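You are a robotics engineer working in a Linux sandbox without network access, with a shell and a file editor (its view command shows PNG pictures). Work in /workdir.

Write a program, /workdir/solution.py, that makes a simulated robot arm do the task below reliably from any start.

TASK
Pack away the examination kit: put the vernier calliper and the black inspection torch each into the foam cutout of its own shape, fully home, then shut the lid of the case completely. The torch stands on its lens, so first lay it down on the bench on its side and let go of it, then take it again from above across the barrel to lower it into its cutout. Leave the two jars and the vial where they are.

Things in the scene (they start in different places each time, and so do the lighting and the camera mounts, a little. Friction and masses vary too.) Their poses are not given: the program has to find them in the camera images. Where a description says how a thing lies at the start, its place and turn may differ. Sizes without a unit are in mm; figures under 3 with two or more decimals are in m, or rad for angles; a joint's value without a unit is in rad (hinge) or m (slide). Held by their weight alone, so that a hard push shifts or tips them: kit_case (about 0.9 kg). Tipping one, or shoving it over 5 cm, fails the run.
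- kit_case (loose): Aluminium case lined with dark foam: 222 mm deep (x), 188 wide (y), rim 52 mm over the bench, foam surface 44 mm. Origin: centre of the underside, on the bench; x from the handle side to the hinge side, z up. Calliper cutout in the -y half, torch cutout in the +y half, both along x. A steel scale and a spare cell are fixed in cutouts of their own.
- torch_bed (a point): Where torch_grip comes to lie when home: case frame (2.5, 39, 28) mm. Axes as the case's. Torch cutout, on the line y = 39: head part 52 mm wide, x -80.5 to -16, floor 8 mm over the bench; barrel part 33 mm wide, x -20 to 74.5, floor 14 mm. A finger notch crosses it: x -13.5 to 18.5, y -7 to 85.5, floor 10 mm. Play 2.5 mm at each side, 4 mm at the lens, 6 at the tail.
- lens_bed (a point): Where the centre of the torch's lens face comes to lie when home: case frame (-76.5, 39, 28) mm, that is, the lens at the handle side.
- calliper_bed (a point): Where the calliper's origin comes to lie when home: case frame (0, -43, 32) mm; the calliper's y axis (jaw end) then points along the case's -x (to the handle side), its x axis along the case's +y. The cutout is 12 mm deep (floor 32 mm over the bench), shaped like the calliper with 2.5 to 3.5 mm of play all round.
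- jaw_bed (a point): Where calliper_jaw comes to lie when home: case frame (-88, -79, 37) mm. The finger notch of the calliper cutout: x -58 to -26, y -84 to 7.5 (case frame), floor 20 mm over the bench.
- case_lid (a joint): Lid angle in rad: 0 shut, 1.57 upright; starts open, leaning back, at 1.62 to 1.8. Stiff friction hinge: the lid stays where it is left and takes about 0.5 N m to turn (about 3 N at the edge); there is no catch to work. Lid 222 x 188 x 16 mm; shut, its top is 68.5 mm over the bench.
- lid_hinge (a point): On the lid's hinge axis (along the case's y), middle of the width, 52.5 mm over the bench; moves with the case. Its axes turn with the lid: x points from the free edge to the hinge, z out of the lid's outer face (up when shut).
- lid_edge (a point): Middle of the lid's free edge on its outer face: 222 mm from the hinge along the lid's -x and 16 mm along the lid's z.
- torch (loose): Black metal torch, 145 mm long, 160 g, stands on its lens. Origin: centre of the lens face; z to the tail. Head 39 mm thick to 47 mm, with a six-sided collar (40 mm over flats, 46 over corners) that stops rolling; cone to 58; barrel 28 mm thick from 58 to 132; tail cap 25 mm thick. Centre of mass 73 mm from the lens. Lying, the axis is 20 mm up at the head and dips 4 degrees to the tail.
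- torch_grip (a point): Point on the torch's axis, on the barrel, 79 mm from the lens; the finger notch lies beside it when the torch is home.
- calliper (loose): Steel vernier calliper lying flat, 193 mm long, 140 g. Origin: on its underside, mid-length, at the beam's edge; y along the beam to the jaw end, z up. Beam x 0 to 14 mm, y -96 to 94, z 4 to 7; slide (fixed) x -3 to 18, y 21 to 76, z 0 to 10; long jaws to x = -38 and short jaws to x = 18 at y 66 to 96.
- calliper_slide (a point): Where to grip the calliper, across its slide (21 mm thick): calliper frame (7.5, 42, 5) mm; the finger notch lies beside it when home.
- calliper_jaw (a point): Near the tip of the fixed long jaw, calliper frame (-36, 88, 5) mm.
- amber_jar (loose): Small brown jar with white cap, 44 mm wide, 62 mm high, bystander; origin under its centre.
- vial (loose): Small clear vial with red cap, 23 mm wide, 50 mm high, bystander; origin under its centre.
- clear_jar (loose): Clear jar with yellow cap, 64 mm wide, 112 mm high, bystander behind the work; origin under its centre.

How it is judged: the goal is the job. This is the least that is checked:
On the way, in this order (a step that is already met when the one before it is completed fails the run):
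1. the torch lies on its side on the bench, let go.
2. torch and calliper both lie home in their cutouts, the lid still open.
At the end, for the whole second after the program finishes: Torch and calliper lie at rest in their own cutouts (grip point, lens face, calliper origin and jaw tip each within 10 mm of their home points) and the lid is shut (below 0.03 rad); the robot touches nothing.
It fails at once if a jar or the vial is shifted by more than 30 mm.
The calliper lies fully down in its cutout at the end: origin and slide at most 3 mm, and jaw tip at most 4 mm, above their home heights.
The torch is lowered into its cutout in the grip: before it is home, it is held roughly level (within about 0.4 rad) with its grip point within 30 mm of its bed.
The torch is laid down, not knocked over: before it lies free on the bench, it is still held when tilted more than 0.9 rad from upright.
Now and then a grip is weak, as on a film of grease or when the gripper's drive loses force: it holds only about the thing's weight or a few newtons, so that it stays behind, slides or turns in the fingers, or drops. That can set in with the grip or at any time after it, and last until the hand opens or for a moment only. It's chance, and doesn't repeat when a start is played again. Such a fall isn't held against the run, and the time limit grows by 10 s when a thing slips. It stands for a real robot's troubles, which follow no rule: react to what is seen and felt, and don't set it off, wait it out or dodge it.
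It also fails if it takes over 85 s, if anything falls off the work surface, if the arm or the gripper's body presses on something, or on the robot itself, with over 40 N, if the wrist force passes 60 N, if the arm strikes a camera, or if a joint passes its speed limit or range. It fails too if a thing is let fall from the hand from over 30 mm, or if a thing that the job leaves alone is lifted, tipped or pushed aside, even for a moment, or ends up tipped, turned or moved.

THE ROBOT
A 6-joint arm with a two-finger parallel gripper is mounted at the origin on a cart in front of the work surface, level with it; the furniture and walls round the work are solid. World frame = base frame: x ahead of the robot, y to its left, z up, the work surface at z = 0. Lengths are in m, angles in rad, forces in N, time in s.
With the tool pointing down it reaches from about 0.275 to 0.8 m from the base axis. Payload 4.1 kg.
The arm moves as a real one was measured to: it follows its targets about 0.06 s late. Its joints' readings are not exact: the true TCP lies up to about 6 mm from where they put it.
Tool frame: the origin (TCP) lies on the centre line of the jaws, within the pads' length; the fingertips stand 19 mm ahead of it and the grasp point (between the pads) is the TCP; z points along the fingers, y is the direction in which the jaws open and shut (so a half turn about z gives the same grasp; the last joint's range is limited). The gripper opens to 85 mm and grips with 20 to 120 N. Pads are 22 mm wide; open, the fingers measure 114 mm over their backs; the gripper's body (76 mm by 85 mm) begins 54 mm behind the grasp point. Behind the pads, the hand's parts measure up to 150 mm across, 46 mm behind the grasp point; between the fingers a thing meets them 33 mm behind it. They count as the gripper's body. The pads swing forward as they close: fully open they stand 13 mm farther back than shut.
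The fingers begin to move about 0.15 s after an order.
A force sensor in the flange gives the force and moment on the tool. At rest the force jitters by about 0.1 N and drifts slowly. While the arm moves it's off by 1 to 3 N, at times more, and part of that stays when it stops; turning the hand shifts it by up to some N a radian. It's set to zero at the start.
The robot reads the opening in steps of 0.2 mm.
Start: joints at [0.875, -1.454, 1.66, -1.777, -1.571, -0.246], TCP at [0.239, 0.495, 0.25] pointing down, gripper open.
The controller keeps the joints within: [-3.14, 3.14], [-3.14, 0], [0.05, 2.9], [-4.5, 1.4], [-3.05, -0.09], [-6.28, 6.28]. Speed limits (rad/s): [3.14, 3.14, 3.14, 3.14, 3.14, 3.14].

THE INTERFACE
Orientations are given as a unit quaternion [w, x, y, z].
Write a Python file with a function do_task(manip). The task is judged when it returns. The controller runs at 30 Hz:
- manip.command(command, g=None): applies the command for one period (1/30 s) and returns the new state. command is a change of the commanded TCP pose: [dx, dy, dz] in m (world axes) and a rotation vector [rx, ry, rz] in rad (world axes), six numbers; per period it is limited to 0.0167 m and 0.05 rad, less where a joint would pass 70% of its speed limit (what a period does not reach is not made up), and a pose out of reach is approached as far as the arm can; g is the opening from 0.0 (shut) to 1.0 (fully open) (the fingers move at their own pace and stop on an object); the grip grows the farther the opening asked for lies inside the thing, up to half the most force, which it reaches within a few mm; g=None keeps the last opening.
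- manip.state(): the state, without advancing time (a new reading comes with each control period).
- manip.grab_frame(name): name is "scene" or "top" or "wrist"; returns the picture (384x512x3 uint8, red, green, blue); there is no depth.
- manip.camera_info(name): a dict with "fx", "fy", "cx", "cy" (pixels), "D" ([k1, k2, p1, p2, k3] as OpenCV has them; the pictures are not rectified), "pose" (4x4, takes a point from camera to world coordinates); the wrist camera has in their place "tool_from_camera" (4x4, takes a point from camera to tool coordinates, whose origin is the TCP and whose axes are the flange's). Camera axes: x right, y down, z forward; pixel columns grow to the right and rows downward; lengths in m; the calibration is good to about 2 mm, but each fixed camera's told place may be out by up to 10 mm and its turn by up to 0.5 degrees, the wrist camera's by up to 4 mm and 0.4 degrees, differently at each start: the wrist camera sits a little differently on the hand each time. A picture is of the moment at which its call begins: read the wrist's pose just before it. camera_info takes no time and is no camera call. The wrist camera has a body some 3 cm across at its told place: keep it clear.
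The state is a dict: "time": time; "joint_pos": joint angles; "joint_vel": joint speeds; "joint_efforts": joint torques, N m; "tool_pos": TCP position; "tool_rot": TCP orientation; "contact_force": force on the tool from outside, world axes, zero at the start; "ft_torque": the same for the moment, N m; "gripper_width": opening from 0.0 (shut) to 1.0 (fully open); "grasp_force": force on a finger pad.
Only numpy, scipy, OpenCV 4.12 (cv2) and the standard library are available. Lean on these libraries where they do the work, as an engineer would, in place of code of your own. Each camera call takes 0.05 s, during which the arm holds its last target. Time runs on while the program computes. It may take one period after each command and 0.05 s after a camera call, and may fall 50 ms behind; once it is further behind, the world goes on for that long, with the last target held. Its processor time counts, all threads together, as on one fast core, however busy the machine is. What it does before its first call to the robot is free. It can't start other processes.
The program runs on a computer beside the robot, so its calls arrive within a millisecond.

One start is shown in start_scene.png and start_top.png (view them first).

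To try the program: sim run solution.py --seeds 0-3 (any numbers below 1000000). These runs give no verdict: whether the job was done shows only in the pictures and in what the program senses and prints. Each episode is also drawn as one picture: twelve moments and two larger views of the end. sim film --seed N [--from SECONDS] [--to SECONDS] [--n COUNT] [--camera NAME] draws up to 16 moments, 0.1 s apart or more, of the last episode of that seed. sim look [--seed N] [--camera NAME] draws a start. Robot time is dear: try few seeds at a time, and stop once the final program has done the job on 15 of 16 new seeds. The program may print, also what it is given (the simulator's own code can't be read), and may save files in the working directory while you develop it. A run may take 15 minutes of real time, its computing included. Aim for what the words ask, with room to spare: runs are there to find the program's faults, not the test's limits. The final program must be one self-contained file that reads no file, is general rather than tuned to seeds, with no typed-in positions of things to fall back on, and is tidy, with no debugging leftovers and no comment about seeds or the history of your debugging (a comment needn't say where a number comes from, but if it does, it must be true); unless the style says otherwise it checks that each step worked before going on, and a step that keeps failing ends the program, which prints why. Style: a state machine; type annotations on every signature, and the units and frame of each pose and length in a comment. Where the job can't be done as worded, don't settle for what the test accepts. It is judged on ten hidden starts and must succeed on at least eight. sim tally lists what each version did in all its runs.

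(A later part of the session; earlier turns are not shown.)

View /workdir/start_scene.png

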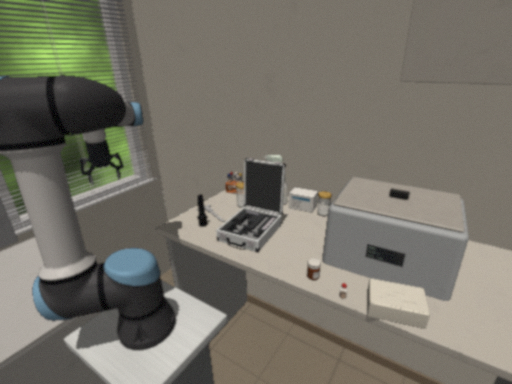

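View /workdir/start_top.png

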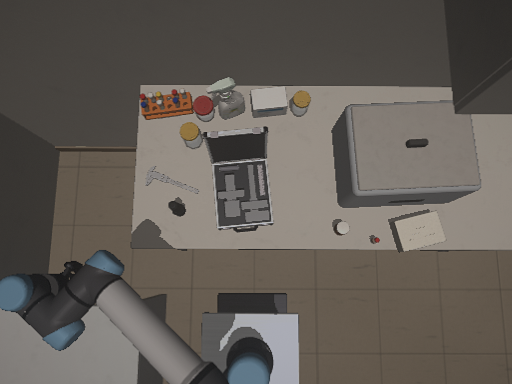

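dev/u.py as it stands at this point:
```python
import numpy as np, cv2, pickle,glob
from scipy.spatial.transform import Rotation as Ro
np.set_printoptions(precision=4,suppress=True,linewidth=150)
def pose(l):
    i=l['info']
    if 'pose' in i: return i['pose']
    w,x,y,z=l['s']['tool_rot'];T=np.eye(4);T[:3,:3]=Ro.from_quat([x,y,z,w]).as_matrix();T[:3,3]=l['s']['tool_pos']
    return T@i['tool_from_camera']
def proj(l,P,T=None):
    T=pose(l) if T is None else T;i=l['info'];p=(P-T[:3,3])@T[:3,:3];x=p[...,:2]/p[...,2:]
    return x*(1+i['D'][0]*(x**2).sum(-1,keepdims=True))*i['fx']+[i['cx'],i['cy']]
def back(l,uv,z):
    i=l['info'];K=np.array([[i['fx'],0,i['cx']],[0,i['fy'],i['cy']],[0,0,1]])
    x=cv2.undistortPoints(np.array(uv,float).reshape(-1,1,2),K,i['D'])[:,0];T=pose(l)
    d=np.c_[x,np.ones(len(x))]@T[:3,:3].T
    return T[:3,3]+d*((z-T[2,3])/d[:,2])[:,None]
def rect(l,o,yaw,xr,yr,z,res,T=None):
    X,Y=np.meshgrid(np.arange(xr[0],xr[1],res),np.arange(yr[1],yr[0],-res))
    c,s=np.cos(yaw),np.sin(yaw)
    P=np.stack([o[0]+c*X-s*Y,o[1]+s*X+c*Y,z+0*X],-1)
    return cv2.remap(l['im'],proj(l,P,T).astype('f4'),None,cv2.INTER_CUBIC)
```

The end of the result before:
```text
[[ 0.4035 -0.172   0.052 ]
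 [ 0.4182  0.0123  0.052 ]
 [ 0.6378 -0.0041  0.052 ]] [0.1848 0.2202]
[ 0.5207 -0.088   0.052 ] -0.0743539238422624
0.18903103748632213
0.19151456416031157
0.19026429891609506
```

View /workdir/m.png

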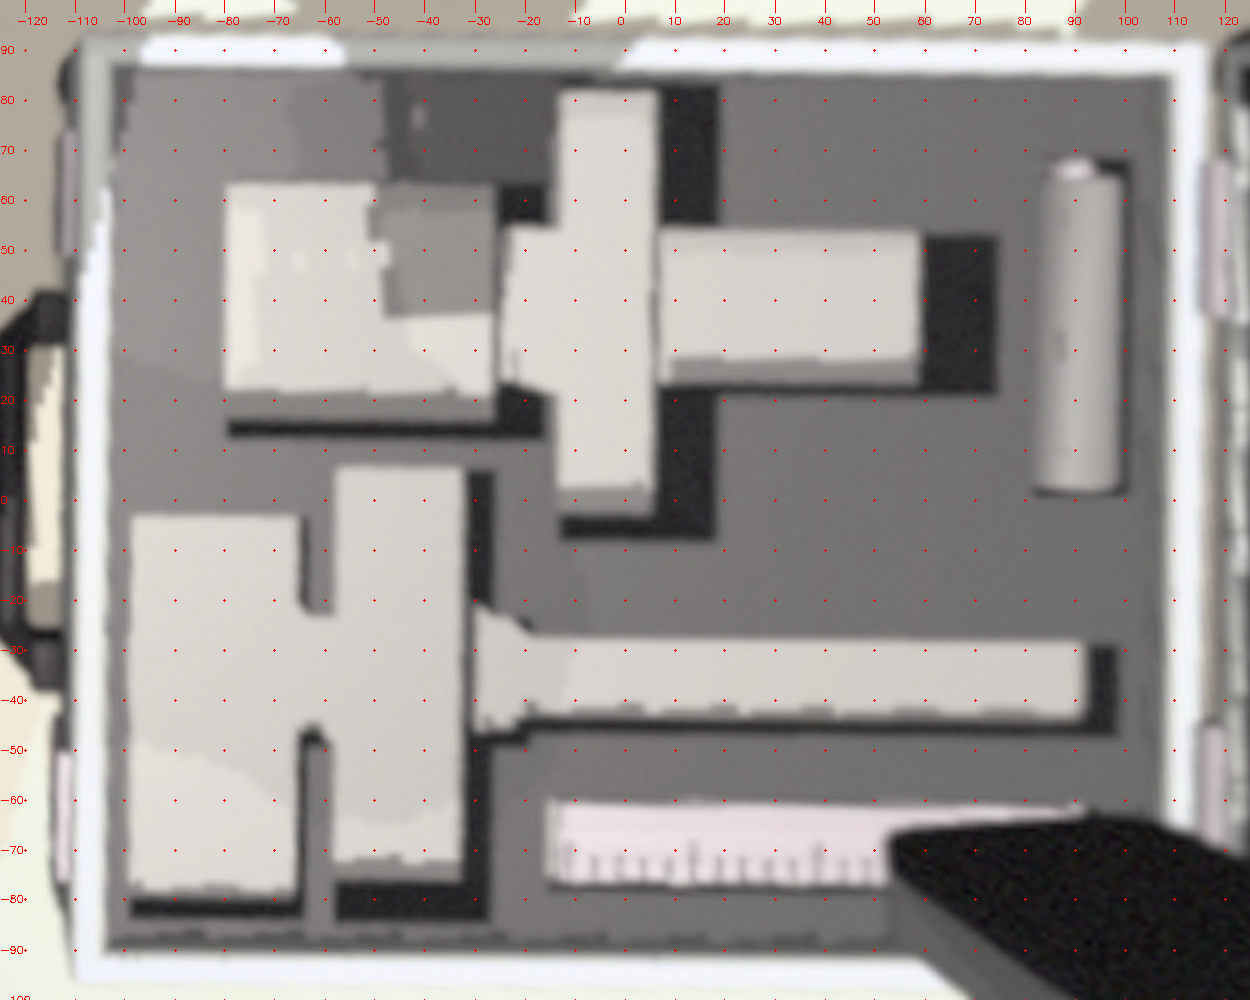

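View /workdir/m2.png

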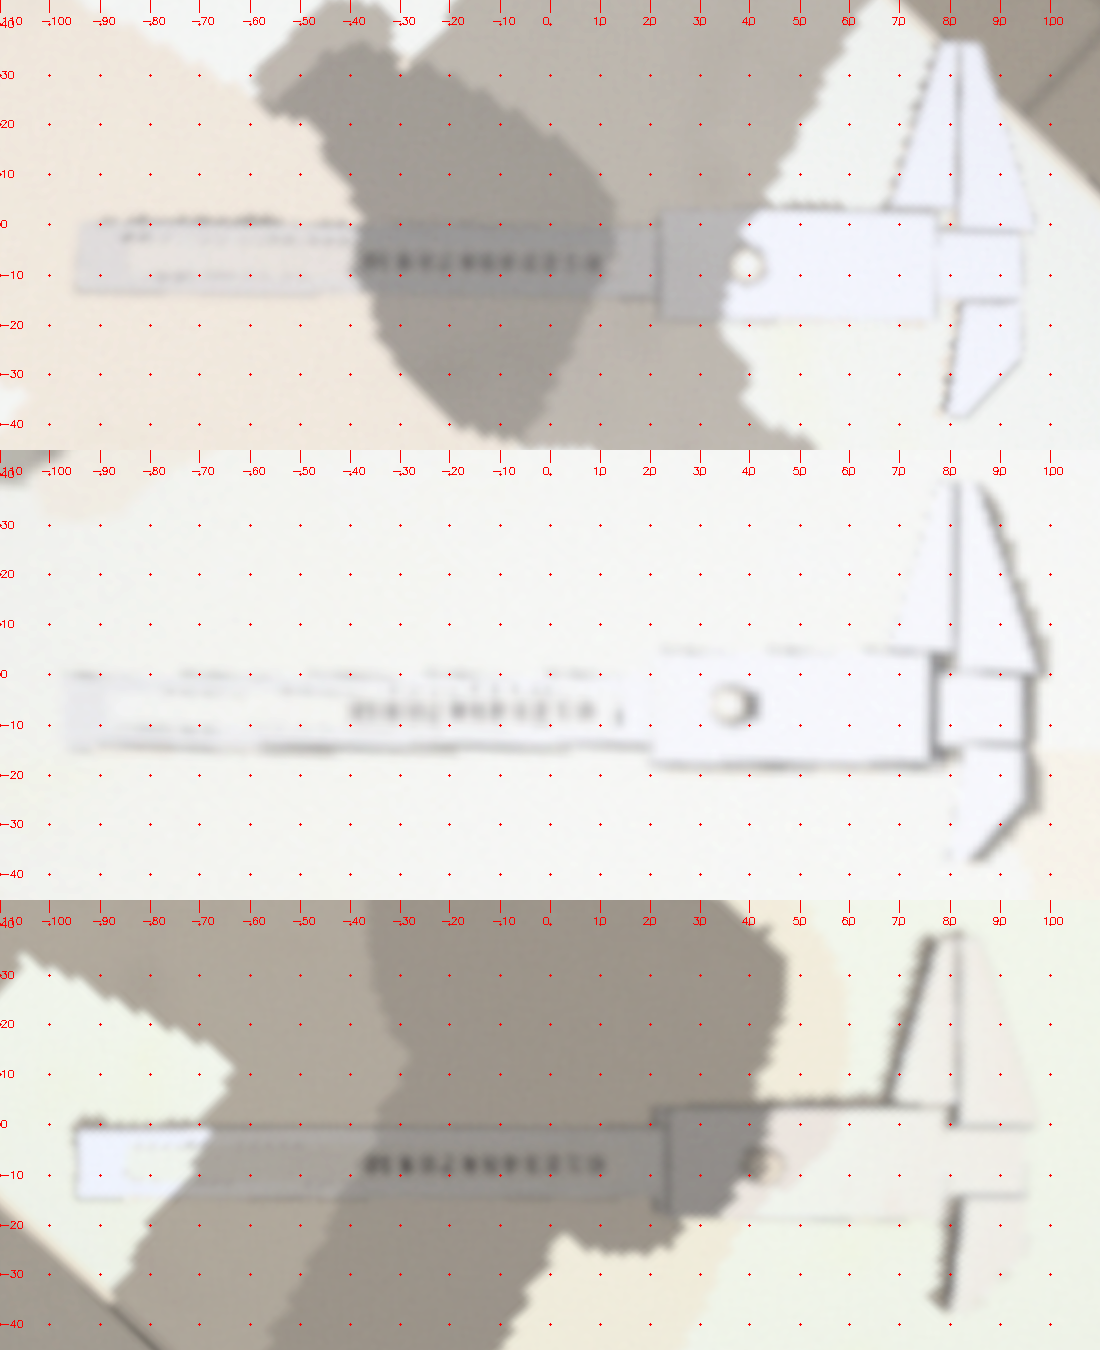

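```bash
cd /workdir; cat > dev/part1.py <<'E'
"""Pack the examination kit: torch and calliper into their cutouts, then shut the lid.

Conventions: lengths in m, angles in rad, forces in N, times in s, picture coordinates in pixels.
A "pose" is a 4x4 matrix from a thing's own frame to the world (base) frame; `a_from_b` names
any other pair of frames. A "hand" is the TCP pose as [x, y, z, yaw, pitch, roll] in the world
frame: pitch = roll = 0 points straight down, yaw is the heading of the camera's side of the hand
(not wrapped, so it also fixes the last joint's winding), and pitch > 0 lowers the camera.
"""
from __future__ import annotations

from dataclasses import dataclass
from enum import Enum, auto
from typing import Any, Callable, Iterable, Optional, Sequence

import cv2
import numpy as np
from scipy.spatial.transform import Rotation

Array = np.ndarray
MM = 1e-3


# ---------------------------------------------------------------------------------------------
# Rigid-body helpers
# ---------------------------------------------------------------------------------------------
def make_pose(rotation: Any, position: Any) -> Array:
    """Pose from a 3x3 rotation and a position (m)."""
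    pose = np.eye(4)
    pose[:3, :3], pose[:3, 3] = rotation, position
    return pose


def flat_pose(position: Any, yaw: float) -> Array:
    """Pose at a position (m, world), turned by yaw (rad) about the vertical."""
    return make_pose(Rotation.from_euler("z", yaw).as_matrix(), position)


def apply(pose: Array, points: Array) -> Array:
    """Points (m) taken from the pose's own frame to its parent frame."""
    return points @ pose[:3, :3].T + pose[:3, 3]


def heading(direction: Array) -> float:
    """Angle (rad) of a world direction about the vertical."""
    return float(np.arctan2(direction[1], direction[0]))


def unit(vectors: Array) -> Array:
    return vectors / (np.linalg.norm(vectors, axis=-1, keepdims=True) + 1e-12)


def box_corners(xs: Sequence[float], ys: Sequence[float], zs: Sequence[float]) -> Array:
    return np.array([[x, y, z] for x in xs for y in ys for z in zs])


def hand_pose(hand: Array) -> Array:
    """TCP pose (world) of a hand."""
    turn = Rotation.from_euler("ZYX", hand[3:] + [0.0, 0.0, np.pi])
    return make_pose(turn.as_matrix(), hand[:3])


def pose_hand(pose: Array, near_yaw: float) -> Array:
    """Hand of a TCP pose (world), with the yaw wound to within half a turn of near_yaw (rad)."""
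    angles = Rotation.from_matrix(pose[:3, :3] @ np.diag([1.0, -1.0, -1.0])).as_euler("ZYX")
    angles[0] += 2 * np.pi * np.round((near_yaw - angles[0]) / (2 * np.pi))
    return np.r_[pose[:3, 3], angles]


def raised(hand: Array, z: float) -> Array:
    """The same hand with the TCP at height z (m, world)."""
    return np.r_[hand[:2], z, hand[3:]]


# ---------------------------------------------------------------------------------------------
# Pictures and model fitting
# ---------------------------------------------------------------------------------------------
class View:
    """One picture with its camera model; `pose` is world_from_camera."""

    def __init__(self, image: Array, info: dict, pose: Array) -> None:
        self.image, self.pose = image, pose
        self.matrix = np.array([[info["fx"], 0, info["cx"]], [0, info["fy"], info["cy"]], [0, 0, 1]])
        self.distortion = np.asarray(info["D"], float)
        red, green, blue = cv2.split(image.astype(np.float32))
        grey = (red + green + blue) / 3
        # Steel differs from the bench by little more than its hue, so two hue channels are kept.
        hue = cv2.GaussianBlur(cv2.merge([blue - green, red - green]), (0, 0), 0.8)
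        self.channels = np.dstack([grey, 1.5 * hue])
        self.free = np.zeros(grey.shape, np.uint8)  # 1 where nothing hides the scene
        self.free[3:-3, 3:-3] = 1

    def project(self, points: Array) -> Array:
        """Pixels of world points (m); the lenses' distortion is radial."""
        local = (points - self.pose[:3, 3]) @ self.pose[:3, :3]
        ray = np.clip(local[..., :2] / np.maximum(local[..., 2:], 0.01), -1.4, 1.4)
        r2 = (ray ** 2).sum(-1, keepdims=True)
        k1, k2, _, _, k3 = self.distortion
        ray = ray * (1 + r2 * (k1 + r2 * (k2 + r2 * k3)))
        return ray * np.diag(self.matrix)[:2] + self.matrix[:2, 2]

    def drop(self, points: Array, z: float) -> Array:
        """World points (m) slid along their lines of sight to height z (m, world)."""
        rays = points - self.pose[:3, 3]
        return self.pose[:3, 3] + rays * (z - self.pose[2, 3]) / rays[..., 2:]

    def unproject(self, pixels: Array, z: float) -> Array:
        """World points (m) at height z (m, world) that show at the pixels."""
        rays = cv2.undistortPoints(pixels.reshape(-1, 1, 2).astype(float), self.matrix, self.distortion)
        return self.drop(apply(self.pose, np.c_[rays[:, 0], np.ones(len(rays))]), z)

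    def sample(self, pixels: Array) -> Array:
        return cv2.remap(self.channels, pixels.astype(np.float32), None, cv2.INTER_LINEAR,
                         borderMode=cv2.BORDER_REPLICATE)

    def shows(self, pixels: Array) -> Array:
        height, width = self.free.shape
        index = np.clip(np.round(pixels), 0, [width - 1, height - 1]).astype(int)
        return self.free[index[..., 1], index[..., 0]] > 0

    def hide(self, points: Array) -> None:
        """Mark what lies behind a convex body, given by world points (m), as hidden."""
        mask = np.zeros_like(self.free)
        cv2.fillConvexPoly(mask, cv2.convexHull(self.project(points).astype(np.int32)), 1)
        self.free[cv2.dilate(mask, np.ones((9, 9), np.uint8)) > 0] = 0


@dataclass
class Edges:
    """Samples along a model's visible edges."""
    points: Array    # m, world
    tangents: Array  # unit vectors, world
    polarity: Array  # +1: brighter to the left of the tangent as the camera sees it; 0: either


Outline = Callable[[View, Array], Edges]


def sample_edges(starts: Array, ends: Array, polarity: Any, step: float) -> Edges:
    """Samples about `step` (m) apart on straight edges between world points (m)."""
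    counts = np.maximum(1, np.round(np.linalg.norm(ends - starts, axis=1) / step)).astype(int)
    edge = np.repeat(np.arange(len(counts)), counts)
    share = (np.arange(len(edge)) - (np.cumsum(counts) - counts)[edge] + 0.5) / counts[edge]
    run = (ends - starts)[edge]
    return Edges(starts[edge] + share[:, None] * run, unit(run),
                 np.broadcast_to(polarity, len(counts))[edge])


def silhouette(view: View, parts: Sequence[Array], step: float) -> Edges:
    """Outline of a dark body made of convex parts, each given by world points (m)."""
    pixels = [view.project(part).astype(np.float32) for part in parts]
    orders = [cv2.convexHull(p, clockwise=False, returnPoints=False)[:, 0] for p in pixels]
    points, tangents = [], []
    for i, (part, order) in enumerate(zip(parts, orders)):
        edges = sample_edges(part[order], part[np.roll(order, -1)], 1, step)
        at, outside = view.project(edges.points), np.ones(len(edges.points), bool)
        for j in set(range(len(parts))) - {i}:
            hull = pixels[j][orders[j]]
            side = unit(np.roll(hull, -1, axis=0) - hull)
            depth = ((at[:, None] - hull) * np.c_[-side[:, 1], side[:, 0]]).sum(-1)
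            outside &= depth.min(axis=1) < -1.0
        points.append(edges.points[outside])
        tangents.append(edges.tangents[outside])
    return Edges(np.vstack(points), np.vstack(tangents), np.ones(sum(map(len, points))))


def match_edges(view: View, edges: Edges, reach: int) -> tuple[Array, Array, Array, Array]:
    """Look up to `reach` pixels to either side of each visible sample for its edge.

    Returns the samples (m, world), their normals in the picture, the offsets along these
    (pixels) and the edges' strengths (0 to 1).
    """
    at = view.project(edges.points)
    seen = view.shows(at)
    points, at, polarity = edges.points[seen], at[seen], edges.polarity[seen, None]
    if not len(points):
        return points, at, np.zeros(0), np.zeros(0)
    along = unit(view.project(points + MM * edges.tangents[seen]) - at)
    normals = np.c_[along[:, 1], -along[:, 0]]
    steps = np.arange(-reach - 1.0, reach + 1.1, 0.5)
    line = at[:, None] + steps[:, None] * normals[:, None]
    profile = sum(view.sample(line + k * along[:, None]) for k in (-1.5, 0.0, 1.5)) / 3
    slope = (profile[:, 2:] - profile[:, :-2]) / (profile[:, :, :1].mean(1, keepdims=True) + 15)
    slope = np.where(polarity == 0, np.linalg.norm(slope, axis=2), polarity * slope[..., 0])
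    before, middle, after = slope[:, :-2], slope[:, 1:-1], slope[:, 2:]
    peak = np.where((middle >= before) & (middle > after), np.maximum(middle, 0), 0)
    strength = peak ** 2 / (peak ** 2 + np.where(polarity == 0, 0.02, 0.05) ** 2)
    best = np.argmax(strength * np.exp(-0.5 * (steps[2:-2] / reach) ** 2), axis=1)
    pick = np.arange(len(best)), best
    curvature = np.minimum((before - 2 * middle + after)[pick], -1e-9)
    offsets = steps[2:-2][best] + np.clip(0.25 * (before - after)[pick] / curvature, -0.5, 0.5)
    return points, normals, offsets, strength[pick]


def twisted(pose: Array, twist: Array, pivot: Array) -> Array:
    """Pose shifted (m) and turned (rad) along its own axes, about a pivot (m, its own frame)."""
    turn = Rotation.from_rotvec(twist[3:]).as_matrix()
    return pose @ make_pose(turn, twist[:3] + pivot - turn @ pivot)


def fit(views: Sequence[View], outline: Outline, guess: Array, spread: Sequence[float],
        reaches: Iterable[int] = (8, 6, 4, 3, 2, 2), pivot: Array = np.zeros(3)
        ) -> tuple[Array, float]:
    """Pull a model onto the pictures' edges by robust Gauss-Newton steps.

    `spread` is the guess's uncertainty along (m) and about (rad) the model's own axes, at `pivot`
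    (m, model frame). Returns the pose (world) and the share of the outline that found an edge.
    """
    twist, support = np.zeros(6), 0.0
    prior = np.diag(1 / np.square(spread))
    for reach in reaches:
        pose = twisted(guess, twist, pivot)
        nudges = [twisted(guess, twist + 1e-4 * axis, pivot) @ np.linalg.inv(pose) for axis in np.eye(6)]
        rows = []
        for view in views:
            points, normals, offsets, strengths = match_edges(view, outline(view, pose), reach)
            at = view.project(points)
            slopes = [((view.project(apply(n, points)) - at) * normals).sum(1) / 1e-4 for n in nudges]
            rows.append(np.column_stack([*slopes, offsets, strengths]))
        table = np.vstack(rows)
        if len(table) < 15:
            return guess, 0.0
        jacobian, offsets, strengths = table[:, :6], table[:, 6], table[:, 7]
        change = np.zeros(6)
        for scale in (0.8, 0.5, 0.3, 0.3):
            misfit = offsets - jacobian @ change
            weights = 0.3 * strengths / (1 + (misfit / (scale * reach)) ** 2) ** 2
            change = np.linalg.solve(jacobian.T * weights @ jacobian + prior,
                                     jacobian.T @ (weights * offsets) - prior @ twist)
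        twist += change
        support = float(np.mean(strengths * (np.abs(offsets - jacobian @ change) < 1.2)))
    return twisted(guess, twist, pivot), support


def search(view: View, outline: Outline, rest: Array, centre: Array, span: float,
           yaws: Array, cell: float, count: int = 1) -> list[Array]:
    """The `count` best poses (world) of a thing lying level, by matching edge directions.

    `rest` is the thing's pose at yaw 0 about its middle, which is sought within `span` (m) of
    `centre` (m, world; its z is the height of the edges) on a grid of `cell` (m).
    """
    margin, half = int(0.15 / cell), int(span / cell)
    ticks = (np.arange(2 * (2 * (half + margin) + 1)) - 0.5) * cell / 2 - (half + margin) * cell
    pixels = view.project(centre + np.dstack([*np.meshgrid(ticks, ticks), np.zeros((len(ticks),) * 2)]))
    plan = view.sample(pixels)
    level = cv2.blur(plan[..., 0], (5, 5))[..., None] + 15
    gx, gy = (cv2.Sobel(plan, cv2.CV_32F, *order) / (8 * level) for order in ((1, 0), (0, 1)))
    signed = bool(outline(view, flat_pose(centre, 0.0) @ rest).polarity.any())
    if signed:
        field = np.dstack([gx[..., 0], gy[..., 0]]) / (np.hypot(gx, gy)[..., :1] + 0.06)
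    else:  # doubled angles, so that both senses of an edge count alike
        field = np.dstack([(gx ** 2 - gy ** 2).sum(2), (2 * gx * gy).sum(2)])
        field /= (gx ** 2 + gy ** 2).sum(2, keepdims=True) + 0.012 ** 2
    field = cv2.GaussianBlur(field * view.shows(pixels)[..., None], (0, 0), 1.2)
    field = cv2.resize(field, None, fx=0.5, fy=0.5, interpolation=cv2.INTER_AREA)
    scores = []
    for yaw in yaws:
        edges = outline(view, flat_pose(centre, yaw) @ rest)
        at = view.drop(edges.points, centre[2])
        along = unit(view.drop(edges.points + MM * edges.tangents, centre[2]) - at)
        normal = 1j * (along[:, 0] + 1j * along[:, 1])
        votes = normal * edges.polarity if signed else normal ** 2
        index = np.clip(np.round((at - centre)[:, :2] / cell).astype(int) + margin, 0, 2 * margin)
        template = np.zeros((2 * margin + 1, 2 * margin + 1, 2), np.float32)
        np.add.at(template, (index[:, 1], index[:, 0]), np.c_[votes.real, votes.imag] / len(votes))
        scores.append(cv2.matchTemplate(field, template, cv2.TM_CCORR))
    scores, poses = np.array(scores), []
    for _ in range(count):
        k, row, column = np.unravel_index(np.argmax(scores), scores.shape)
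        poses.append(flat_pose(centre + cell * np.array([column - half, row - half, 0]), yaws[k]) @ rest)
        similar = np.cos(yaws - yaws[k]) > np.cos(0.3)
        scores[similar, max(row - 8, 0):row + 9, max(column - 8, 0):column + 9] = -np.inf
    return poses


# ---------------------------------------------------------------------------------------------
# Models of the things
# ---------------------------------------------------------------------------------------------
RIM_HEIGHT, FOAM_HEIGHT = 52 * MM, 44 * MM           # over the bench
CASE_HALF = np.array([111, 94]) * MM                 # case frame x, y
HINGE = np.array([111, 0, 52.5]) * MM                # case frame
LID_LENGTH, LID_THICKNESS, LID_WIDEST = 222 * MM, 16 * MM, 1.8  # m, m, rad
JAR_HEIGHT, JAR_RADIUS = 112 * MM, 32 * MM
RIM_INSIDE = np.array([[-104.5, -87.5], [104.5, -87.5], [104.5, 87.5], [-104.5, 87.5]]) * MM  # case frame
CUTOUTS = [np.array(corners) * MM for corners in (   # case frame x, y; anticlockwise
    [[-80.5, 13], [-16, 13], [-16, 22.5], [-13.5, 22.5], [-13.5, -7], [18.5, -7], [18.5, 22.5],
     [74.5, 22.5], [74.5, 55.5], [18.5, 55.5], [18.5, 85.5], [-13.5, 85.5], [-13.5, 55.5],
     [-16, 55.5], [-16, 65], [-80.5, 65]],
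    [[-99, -84], [-63, -84], [-63, -48.5], [-58, -48.5], [-58, -84], [-26, -84], [-26, -48.5],
     [-18, -48.5], [-18, -45.5], [99, -45.5], [99, -26.5], [-18, -26.5], [-18, -22.5],
     [-26, -22.5], [-26, 7.5], [-58, 7.5], [-58, -22.5], [-63, -22.5], [-63, -2], [-99, -2]])]
CALLIPER_LINES = [np.array(line) * MM for line in (  # calliper frame; upper edges
    [[0, 21, 7], [0, -96, 7], [14, -96, 7], [14, 21, 7]],
    [[-3, 21, 10], [18, 21, 10], [18, 76, 10], [-3, 76, 10], [-3, 21, 10]],
    [[-4, 67, 7], [-37, 76.5, 7]], [[-37, 81, 7], [-3, 81, 7]],
    [[-37, 85.5, 7], [0, 96, 7], [0, 81, 7]],
    [[0, 94, 7], [27, 94, 7], [38, 83, 7]], [[37, 79, 7], [14, 81.5, 7], [14, 94, 7]])]
TORCH_PARTS = [np.array([[r * np.cos(a), r * np.sin(a), z] for z, r in rings  # torch frame
                         for a in np.linspace(0, 2 * np.pi, 20, endpoint=False)]) * MM
               for rings in ([(0, 19.5), (47, 19.5), (58, 14)], [(50, 14), (132, 14), (145, 12.5)])]
TORCH_DIP = np.radians(4)  # of the lying torch's axis, towards the tail


def case_outline(view: View, pose: Array) -> Edges:
    """The rim's inner edge and the cutouts' upper edges."""
    loops = [np.c_[RIM_INSIDE, np.full(4, RIM_HEIGHT)]]
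    loops += [np.c_[c, np.full(len(c), FOAM_HEIGHT)] for c in CUTOUTS]
    starts = apply(pose, np.vstack(loops))
    ends = apply(pose, np.vstack([np.roll(loop, -1, axis=0) for loop in loops]))
    edges = sample_edges(starts, ends, np.where(np.arange(len(starts)) < 4, -1, 0), 4 * MM)
    # Inside a cutout's edge the camera sees either the dark wall or, past it, the pale floor.
    facing = (np.cross(pose[:3, 2], edges.tangents) * unit(view.pose[:3, 3] - edges.points)).sum(1)
    polarity = np.where(edges.polarity != 0, -1, np.where(facing > 0.1, -1, 1))
    clear = (edges.polarity != 0) | (facing > 0.1) | (facing < 0.0)
    return Edges(edges.points[clear], edges.tangents[clear], polarity[clear])


def calliper_outline(view: View, pose: Array) -> Edges:
    starts = apply(pose, np.vstack([line[:-1] for line in CALLIPER_LINES]))
    ends = apply(pose, np.vstack([line[1:] for line in CALLIPER_LINES]))
    return sample_edges(starts, ends, 0, 2.5 * MM)


def torch_outline(view: View, pose: Array) -> Edges:
    return silhouette(view, [apply(pose, part) for part in TORCH_PARTS], 3 * MM)


def search_standing_torch(view: View, centre: Array, span: float) -> Array:
    """Likeliest pose (world) of the upright torch within `span` (m) of `centre` (m, world)."""
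    ticks = np.arange(-span, span, 5 * MM)
    feet = np.array(np.meshgrid(ticks, ticks, [0.0])).reshape(3, -1).T + [*centre[:2], 0.0]
    across = unit(np.cross(feet - view.pose[:3, 3], [0, 0, 1.0]))[:, None]
    axis = feet[:, None] + np.outer(np.linspace(0.0, 0.14, 6), [0, 0, 1.0])
    inside, left, right = (view.project(axis + offset * across) for offset in (0.0, 0.03, -0.03))
    shade = [np.log(view.sample(p.reshape(len(ticks), -1, 2))[..., 0] + 10).reshape(len(feet), -1)
             for p in (inside, left, right)]
    score = np.minimum(shade[1].mean(1), shade[2].mean(1)) - 0.5 * (shade[0].max(1) + shade[0].mean(1))
    return flat_pose(feet[np.argmax(np.where(view.shows(inside).all(1), score, -np.inf))], 0.0)


# ---------------------------------------------------------------------------------------------
# Model of the robot
# ---------------------------------------------------------------------------------------------
FULL_OPENING, PAD_HALF_WIDTH, PAD_THICKNESS, PAD_LENGTH = 85 * MM, 11 * MM, 7.3 * MM, 37.5 * MM


def tip_depth(opening: float) -> float:
    """Fingertips' z (m, tool frame) at an opening (m): the pads swing on a parallel linkage."""
    return float(np.sqrt((57.5 * MM) ** 2 - (opening / 2 - 5.5 * MM) ** 2) - 38.2 * MM)


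def finger_parts(opening: float) -> list[Array]:
    """Convex bodies (m, tool frame) that cover the fingers and palm at an opening (m)."""
    tip, inner = tip_depth(opening), opening / 2
    parts = [box_corners((-0.038, 0.038), (-0.043, 0.043), (-0.07, -0.056))]
    for side in (np.array([1, 1, 1]), np.array([1, -1, 1])):
        pad = box_corners((-0.011, 0.011), (inner, inner + 0.008), (tip - PAD_LENGTH, tip))
        back = box_corners((-0.009, 0.009), (inner, inner + 0.017), (tip - PAD_LENGTH, tip - 0.008))
        joint = box_corners((-0.02, 0.02), (inner - 0.002, inner + 0.028), (tip - 0.055, tip - 0.038))
        knuckle = box_corners((-0.02, 0.02), (0.008, 0.075), (-0.08, -0.065))
        parts += [side * pad, side * back, side * np.vstack([joint, knuckle])]
    return parts


def open_pads_outline(view: View, pose: Array) -> Edges:
    """The edges of the fully open pads that the wrist camera sees against the scene."""
    x, y, z = PAD_HALF_WIDTH, FULL_OPENING / 2, tip_depth(FULL_OPENING)
    line = np.array([[x, y + PAD_THICKNESS, z - 0.008], [x, y + PAD_THICKNESS, z], [x, y, z],
                     [-x, y, z], [-x, y, z - 0.03]])
    lines = [line[::-1], line * [1, -1, 1]]
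    return sample_edges(apply(pose, np.vstack([p[:-1] for p in lines])),
                        apply(pose, np.vstack([p[1:] for p in lines])), 1, 1 * MM)
E
cat > dev/t1.py <<'E'
from u import *
import part1 as S,time
from part1 import *
def mk(l,T=None): return View(l['im'],l['info'],pose(l) if T is None else T)
def draw(v,items,k=2):
    im=(255*(v.image/255.)**.7).astype('u1');im[v.free==0]//=2
    im=cv2.resize(im,None,fx=k,fy=k,interpolation=cv2.INTER_CUBIC)
    for o,p in items:
        e=o(v,p)
        for q in v.project(e.points): cv2.circle(im,tuple(np.round(((q+.5)*k-.5)).astype(int)),1,(255,0,0),-1)
    return im[...,::-1]
def toolpose(l): return pose(l)@np.linalg.inv(l['info']['tool_from_camera'])
if __name__=='__main__':
  L=[pickle.load(open(f,'rb'))[0] for f in sorted(glob.glob('data/s1_*'))]
  out=[]
  for log in L:
    tc=log[2]['info']['tool_from_camera']
    for i in (2,3,5,6,7):
        p,s=fit([mk(log[i],tc)],open_pads_outline,np.eye(4),[.004]*3+[1e-5]*3,(16,12,8,6,4,3,2,2));print(i,p[:3,3]*1e3,s)
    p,s=fit([mk(log[i],tc) for i in (2,3)],open_pads_outline,np.eye(4),[.004]*3+[1e-5]*3,(16,12,8,6,4,3,2,2))
    a=draw(mk(log[3],tc),[(open_pads_outline,p)],3)[720:1100,200:1300]
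    tc=np.linalg.inv(p)@tc
    def wv(i):
        v=mk(log[i],toolpose(log[i])@tc)
        for part in finger_parts(log[i]['s']['gripper_width']*.085): v.hide(apply(toolpose(log[i]),part))
        return v
    top=mk(log[0]);t=time.process_time()
    case=search(top,case_outline,flat_pose([0,0,-.046],0),np.array([.55,0,.046]),.27,np.arange(-.9,.9,.04),.004)[0];print('t',time.process_time()-t)
    case,s=fit([top],case_outline,case,[.01,.01,1e-5,1e-5,1e-5,.05],(3,2,2));print('top',case[:3,3],heading(case[:3,0]),s);t=time.process_time()
    cal=search(top,calliper_outline,flat_pose([0,0,-.007],0),np.array([.57,.15,.007]),.3,np.arange(0,6.28,.06),.004)[0];print('t',time.process_time()-t);t=time.process_time()
    tor=search_standing_torch(top,np.array([.57,.15,0]),.3);print('t',time.process_time()-t)
    tor,s=fit([top],torch_outline,tor,[.01,.01,1e-5,1e-5,1e-5,1e-5],(3,2,2));print('top torch',tor[:3,3],s)
    b=draw(top,[(case_outline,case),(calliper_outline,cal),(torch_outline,tor)],3)[300:800,350:950]
    v=wv(6);c=search(v,case_outline,flat_pose([0,0,-.046],0),case[:3,3]+[0,0,.046],.04,heading(case[:3,0])+np.arange(-.06,.061,.02),.002)[0]
    for i in (6,7,8,9):
        t=time.process_time();c2,s=fit([wv(i)],case_outline,c,[.01,.01,.005,.005,.005,.05]);print(i,c2[:3,3]*1e3,Ro.from_matrix(c2[:3,:3]).as_euler('xyz'),s,time.process_time()-t)
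        if i==6:c=c2
    v3=wv(3);k=search(v3,calliper_outline,flat_pose([0,0,-.007],0),cal[:3,3]+[0,0,.007],.04,heading(cal[:3,0])+np.arange(-.12,.121,.03),.002)[0]
    for i in (3,5,6):
        k2,s=fit([wv(i)],calliper_outline,k,[.005,.005,.003,.005,.005,.05],(4,3,2,2));print('cal',cal[:3,3],k2[:3,3]*1e3,heading(k2[:3,0]),s)
        if i==3:k3=k2
    tor,s=fit([v3],torch_outline,search_standing_torch(v3,tor[:3,3],.05),[.01,.01,.003,1e-5,1e-5,1e-5]);print('torch',tor[:3,3],s)
    out.append((a,b,draw(v3,[(calliper_outline,k3),(torch_outline,tor)]),draw(wv(8),[(case_outline,c)])))
  cv2.imwrite('m.png',np.vstack([np.hstack([o[0],o[1][:380]]) for o in out]))
  cv2.imwrite('m2.png',np.vstack([np.hstack(o[2:]) for o in out]))
E
python3 dev/t1.py
```

View /workdir/m.png

View /workdir/m2.png

```text
2 [3.8921 1.1221 0.3561] 0.6861802064645314
3 [3.8339 1.1157 0.3154] 0.7040363701784932
5 [2.6192 1.2641 0.2726] 0.5112743247143999
6 [3.629  1.1449 0.2465] 0.715351068935208
7 [3.8339 1.1389 0.3457] 0.700566477447623
t 0.209872976
top [ 0.5215 -0.0951 -0.    ] -0.10261091452331801 0.9389239290503525
t 0.5615610470000001
t 0.030320253999999824
top torch [0.4854 0.3113 0.    ] 0.995569266182693
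6 [525.0034 -90.8245  -2.1033] [ 0.0006 -0.0007 -0.0835] 0.9215759051069424 0.02065026999999997
7 [525.4915 -90.9113  -2.0426] [ 0.0008 -0.0013 -0.0824] 0.8723240693565976 0.017098246000000206
8 [525.4743 -90.8947  -2.0339] [ 0.0007 -0.001  -0.0827] 0.8999352969177449 0.017199324999999988
9 [525.493  -90.9066  -1.9686] [ 0.0007 -0.0013 -0.0825] 0.8982171423293126 0.017245888999999792
cal [ 0.63 -0.09  0.  ] [598.5287 -68.3896   0.1802] 0.04322180286979596 0.35330587898641636
cal [ 0.63 -0.09  0.  ] [597.3689 -67.6415  -0.1173] 0.056357790237526156 0.18987295012569308
cal [ 0.63 -0.09  0.  ] [598.0089 -67.8966   0.0043] 0.049830994915910705 0.19777259512667217
torch [ 0.4841  0.3184 -0.0004] 0.8401732030285878
2 [1.5633 0.3235 1.5554] 0.6871529426360763
3 [1.487  0.3057 1.6356] 0.6790509636444767
5 [ 0.4695 -0.2296 -0.2149] 0.6160794268093478
6 [1.4506 0.2888 1.6798] 0.6781785933188562
7 [1.4008 0.2653 1.7081] 0.6242073591589851
t 0.2526772890000002
top [ 0.5268 -0.0055 -0.    ] -0.11557834992021304 0.9509797744307654
t 0.570800159
t 0.03429830600000017
top torch [0.6162 0.2712 0.    ] 0.9951773447962758
6 [535.9078  -3.8094  -1.8972] [ 0.0002 -0.0007 -0.09  ] 0.8769120326090288 0.030001939000000366
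7 [536.1718  -3.6191  -2.0246] [-0.0004 -0.0012 -0.0909] 0.8989528668803373 0.029928176999999945
8 [536.1515  -3.6049  -2.1343] [-0.0002 -0.0011 -0.0911] 0.9007813696530644 0.01521950900000002
9 [536.1689  -3.5974  -2.1096] [-0.0002 -0.001  -0.0909] 0.9103078773993302 0.021957834999999815
cal [ 0.638 -0.01   0.   ] [604.1724 -17.1314   0.256 ] 0.011519670981058956 0.5198521904219763
cal [ 0.638 -0.01   0.   ] [603.3701 -17.5849   0.3568] 0.012876078274450066 0.28285260677794355
cal [ 0.638 -0.01   0.   ] [604.4927 -15.2424   0.1317] 0.014715183271710168 0.33629042416284655
torch [0.5662 0.2211 0.    ] 0.0007495574956163608
2 [ 1.0009  1.4508 -4.4653] 0.7125180756013266
3 [ 0.9406  1.4794 -4.3083] 0.6861464152921394
5 [ 0.9256  1.4618 -4.3942] 0.6843133789866436
6 [ 0.8443  1.3944 -4.3295] 0.7022836886925552
7 [ 0.9181  1.4353 -4.423 ] 0.7037147217000582
t 0.2686351
top [0.5321 0.0179 0.    ] 0.21962120548371455 0.9121652545450826
t 0.5839531999999998
t 0.03491235399999937
top torch [0.4124 0.2111 0.    ] 0.9228574558857898
6 [532.1969  25.0572  -2.1878] [ 0.0002 -0.0006  0.2342] 0.9007346087783197 0.0295039810000004
7 [532.4539  25.3363  -1.8465] [ 0.0005 -0.0019  0.234 ] 0.8964055480535541 0.025710968999999473
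8 [532.4285  25.3616  -1.9985] [ 0.0006 -0.0014  0.2342] 0.9175631814544893 0.024673343999999986
9 [532.4399  25.3771  -2.0367] [ 0.0009 -0.0016  0.234 ] 0.8993309615705596 0.024508835000000673
cal [0.766 0.098 0.   ] [756.  66.   0.] 0.17999999999999994 0.0
cal [0.766 0.098 0.   ] [756.0658  66.7509  -0.0522] 0.1615231461741 0.18713175692702672
cal [0.766 0.098 0.   ] [756.  66.   0.] 0.17999999999999994 0.0
torch [0.4132 0.2193 0.0006] 0.6670468846422635
```

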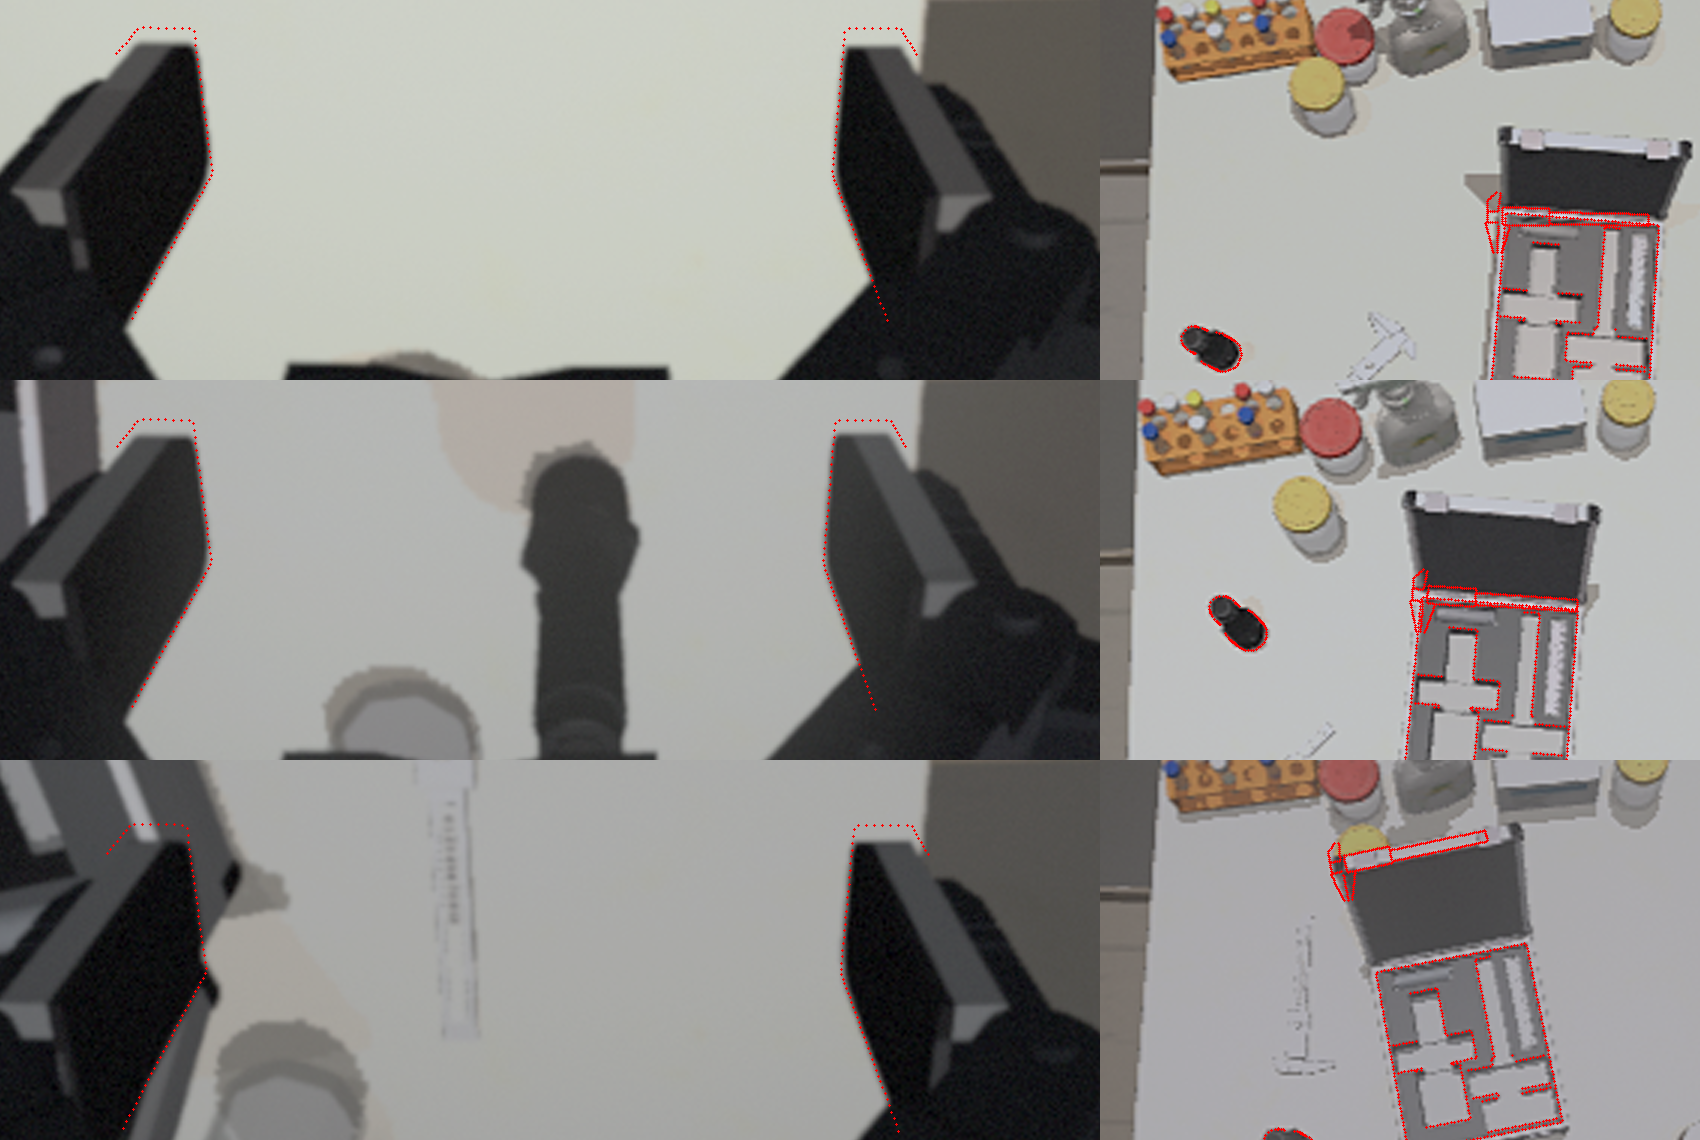

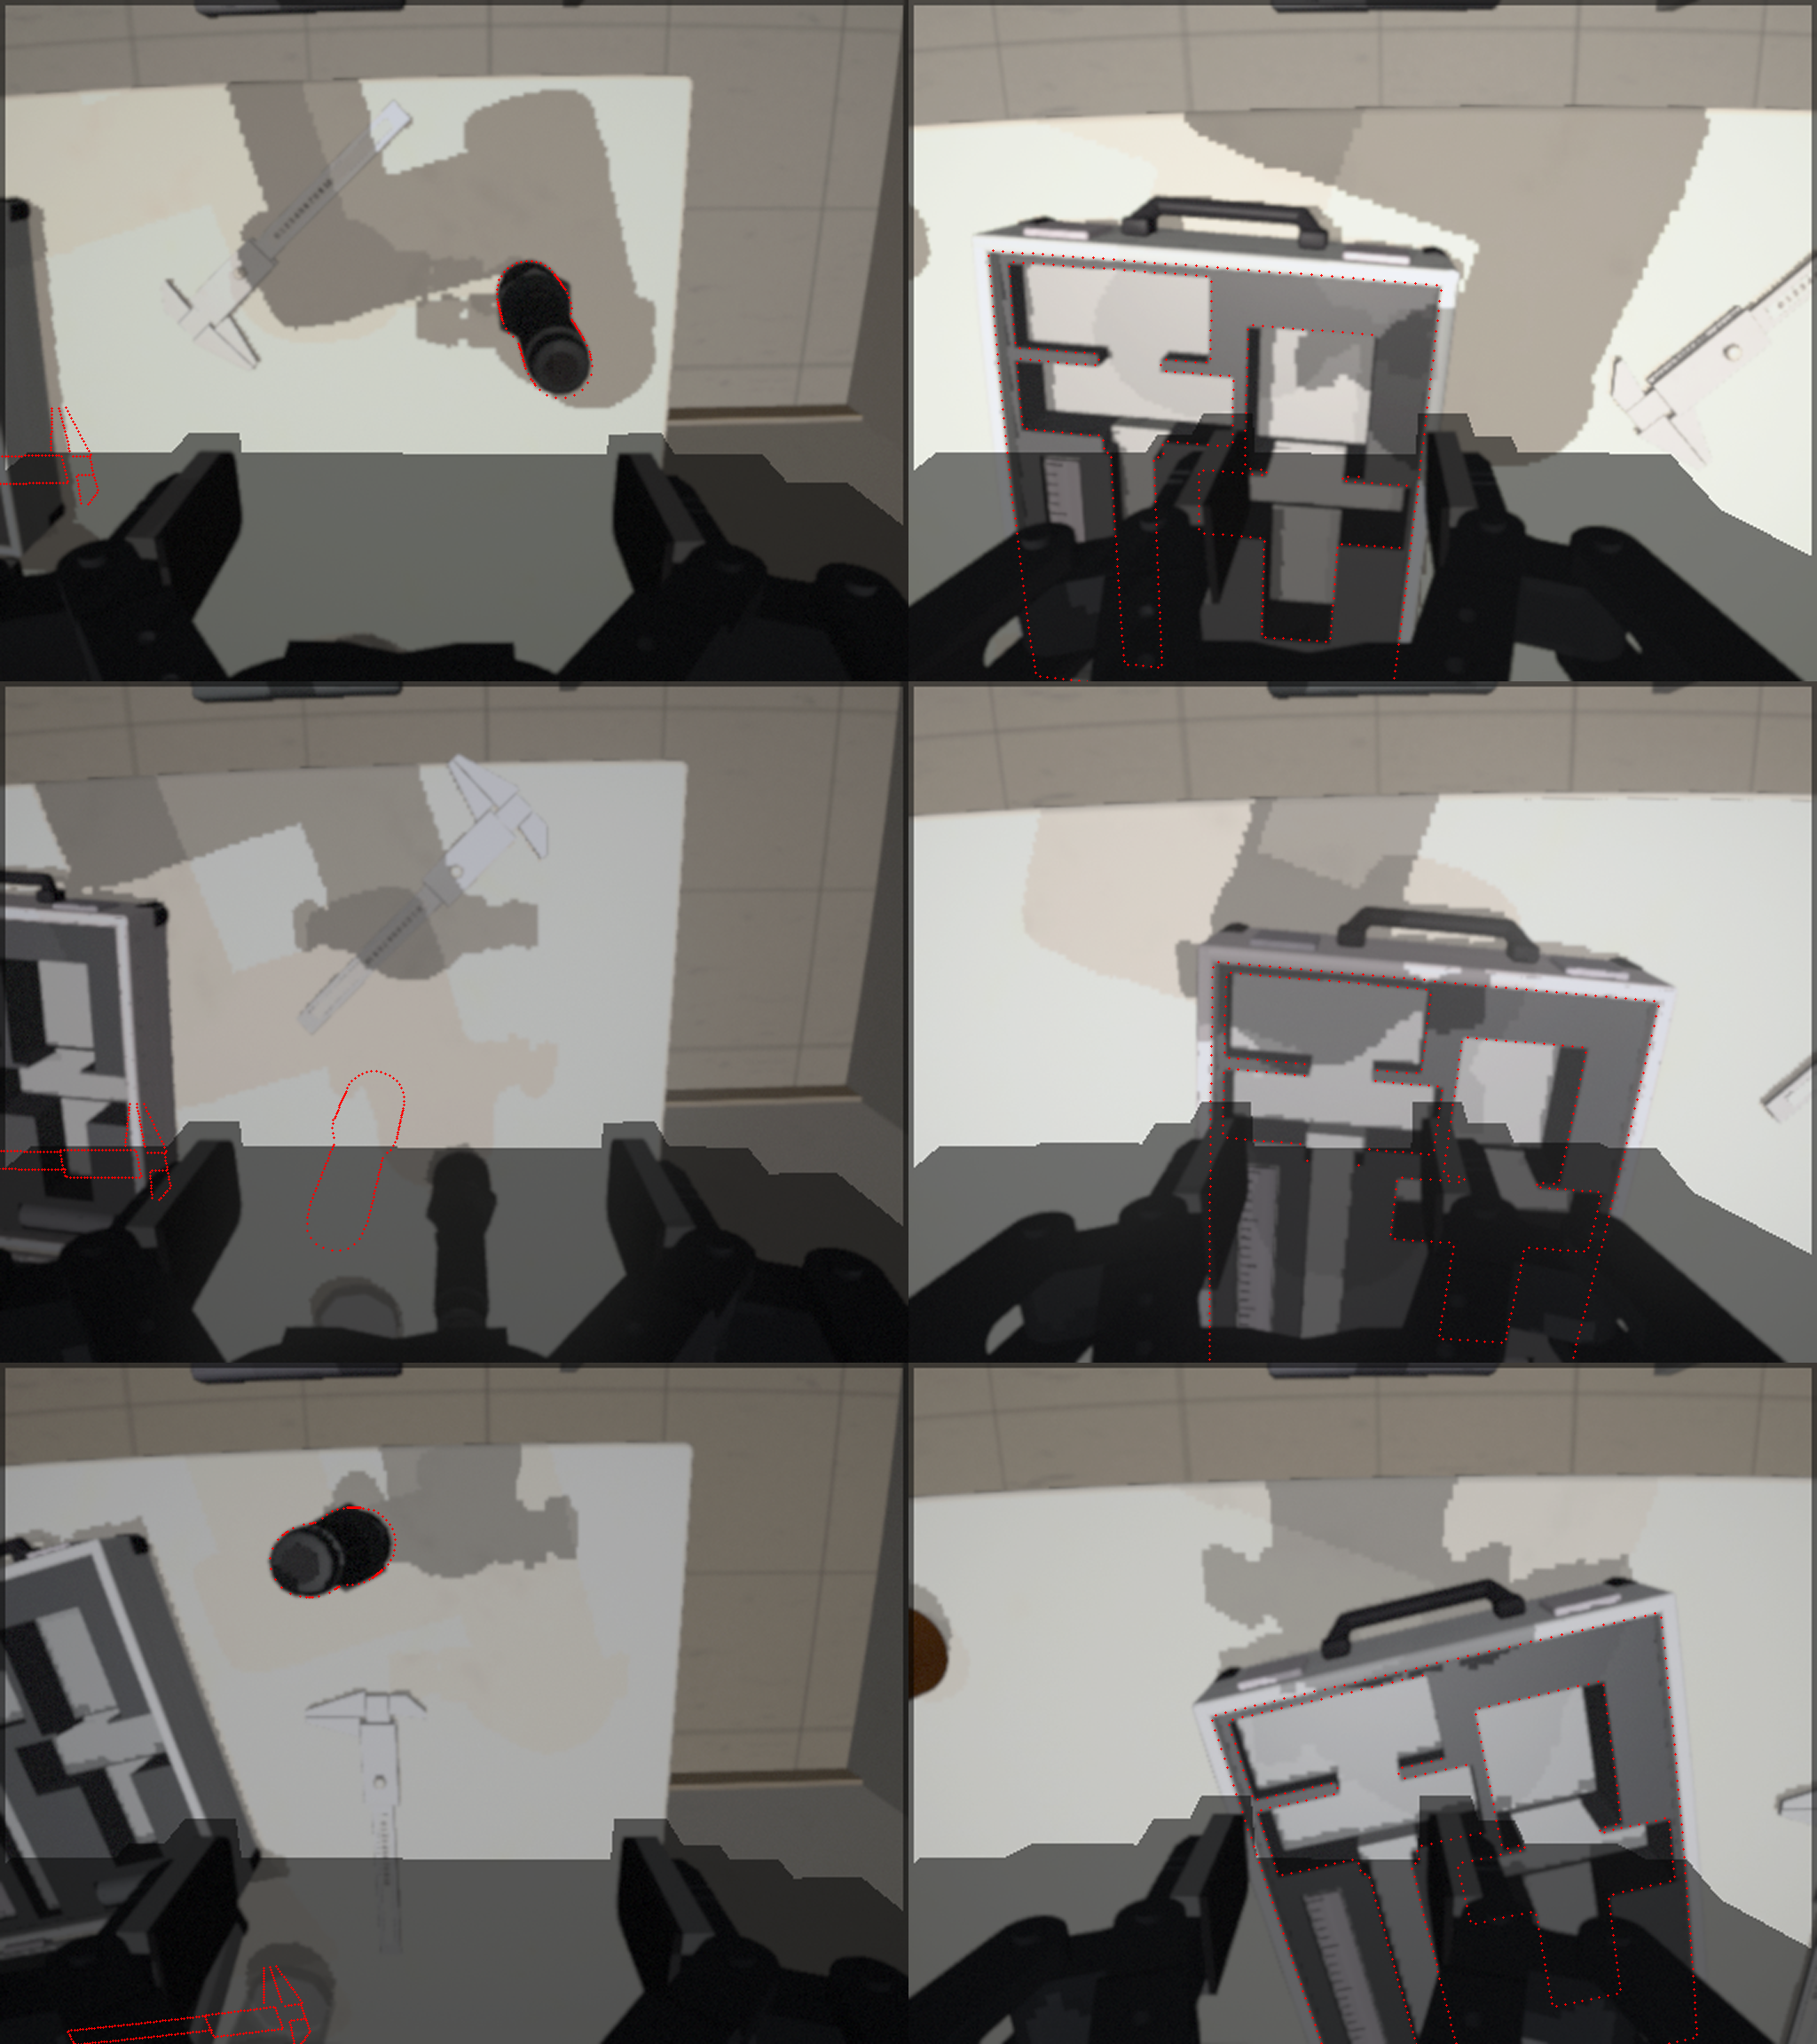

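```bash
cd /workdir; mkdir -p data/look; for s in $(seq 0 59); do f=$(sim look --seed $s --camera top | sed 's/picture: //'); mv $f data/look/$s.png; done
cat > dev/t2.py <<'E'
from t1 import *
L=[pickle.load(open(f,'rb'))[0] for f in sorted(glob.glob('data/s1_*'))]
for hw in (.008,.0085,.009,.0095,.01):
  for th in (.0065,.0073,.008):
    S.PAD_HALF_WIDTH=hw;S.PAD_THICKNESS=th;r=[]
    for log in L:
        tc=log[2]['info']['tool_from_camera']
        p,s=fit([mk(log[i],tc) for i in (2,3,7)],open_pads_outline,np.eye(4),[.004]*3+[1e-5]*3,(16,12,8,6,4,3,2,2))
        rs=np.concatenate([match_edges(mk(log[i],tc),open_pads_outline(None,p),3)[2] for i in (2,3,7)])
        r+=[*p[:3,3]*1e3,np.mean(np.minimum(abs(rs),1))]
    print(hw,th,np.round(r,2))
E
python3 dev/t2.py
```

```text
0.008 0.0065 [ 0.83  1.12  0.38  0.43 -1.53  0.31  1.65  0.41 -2.04  1.46 -4.41  0.4 ]
0.008 0.0073 [ 0.86  1.12  0.38  0.45 -1.5   0.31  1.65  0.43 -2.02  1.46 -4.38  0.4 ]
0.008 0.008 [ 0.85  1.12  0.37  0.43 -1.5   0.31  1.65  0.43 -2.02  1.46 -4.36  0.39]
0.0085 0.0065 [ 1.36  1.12  0.41  0.44 -1.    0.3   1.67  0.42 -1.54  1.46 -4.42  0.39]
0.0085 0.0073 [ 1.36  1.12  0.42  0.42 -1.    0.3   1.66  0.4  -1.54  1.46 -4.41  0.39]
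0.0085 0.008 [ 1.37  1.13  0.41  0.46 -1.01  0.3   1.66  0.4  -1.54  1.46 -4.42  0.39]
0.009 0.0065 [ 1.87  1.13  0.4   0.41 -0.5   0.3   1.68  0.39 -1.04  1.45 -4.43  0.37]
0.009 0.0073 [ 1.87  1.13  0.4   0.42 -0.51  0.3   1.66  0.4  -1.04  1.45 -4.42  0.4 ]
0.009 0.008 [ 1.94  1.16  0.37  0.45 -0.49  0.3   1.66  0.44 -1.04  1.46 -4.43  0.42]
0.0095 0.0065 [ 2.49  1.16  0.46  0.45  0.03  0.3   1.73  0.42 -0.49  1.45 -4.31  0.42]
0.0095 0.0073 [ 2.69  1.22  0.47  0.47  0.07  0.3   1.77  0.46 -0.45  1.46 -4.26  0.44]
0.0095 0.008 [ 2.41  1.09  0.67  0.44  0.17  0.28  1.86  0.45 -0.45  1.44 -4.25  0.4 ]
0.01 0.0065 [ 2.81  1.12  0.16  0.44  0.48  0.3   1.63  0.4  -0.1   1.46 -4.59  0.36]
0.01 0.0073 [ 2.8   1.1   0.09  0.39  0.53  0.31  1.59  0.37 -0.08  1.46 -4.61  0.31]
0.01 0.008 [ 2.73  1.11  0.13  0.42  0.41  0.29  1.67  0.38 -0.15  1.45 -4.57  0.34]
```

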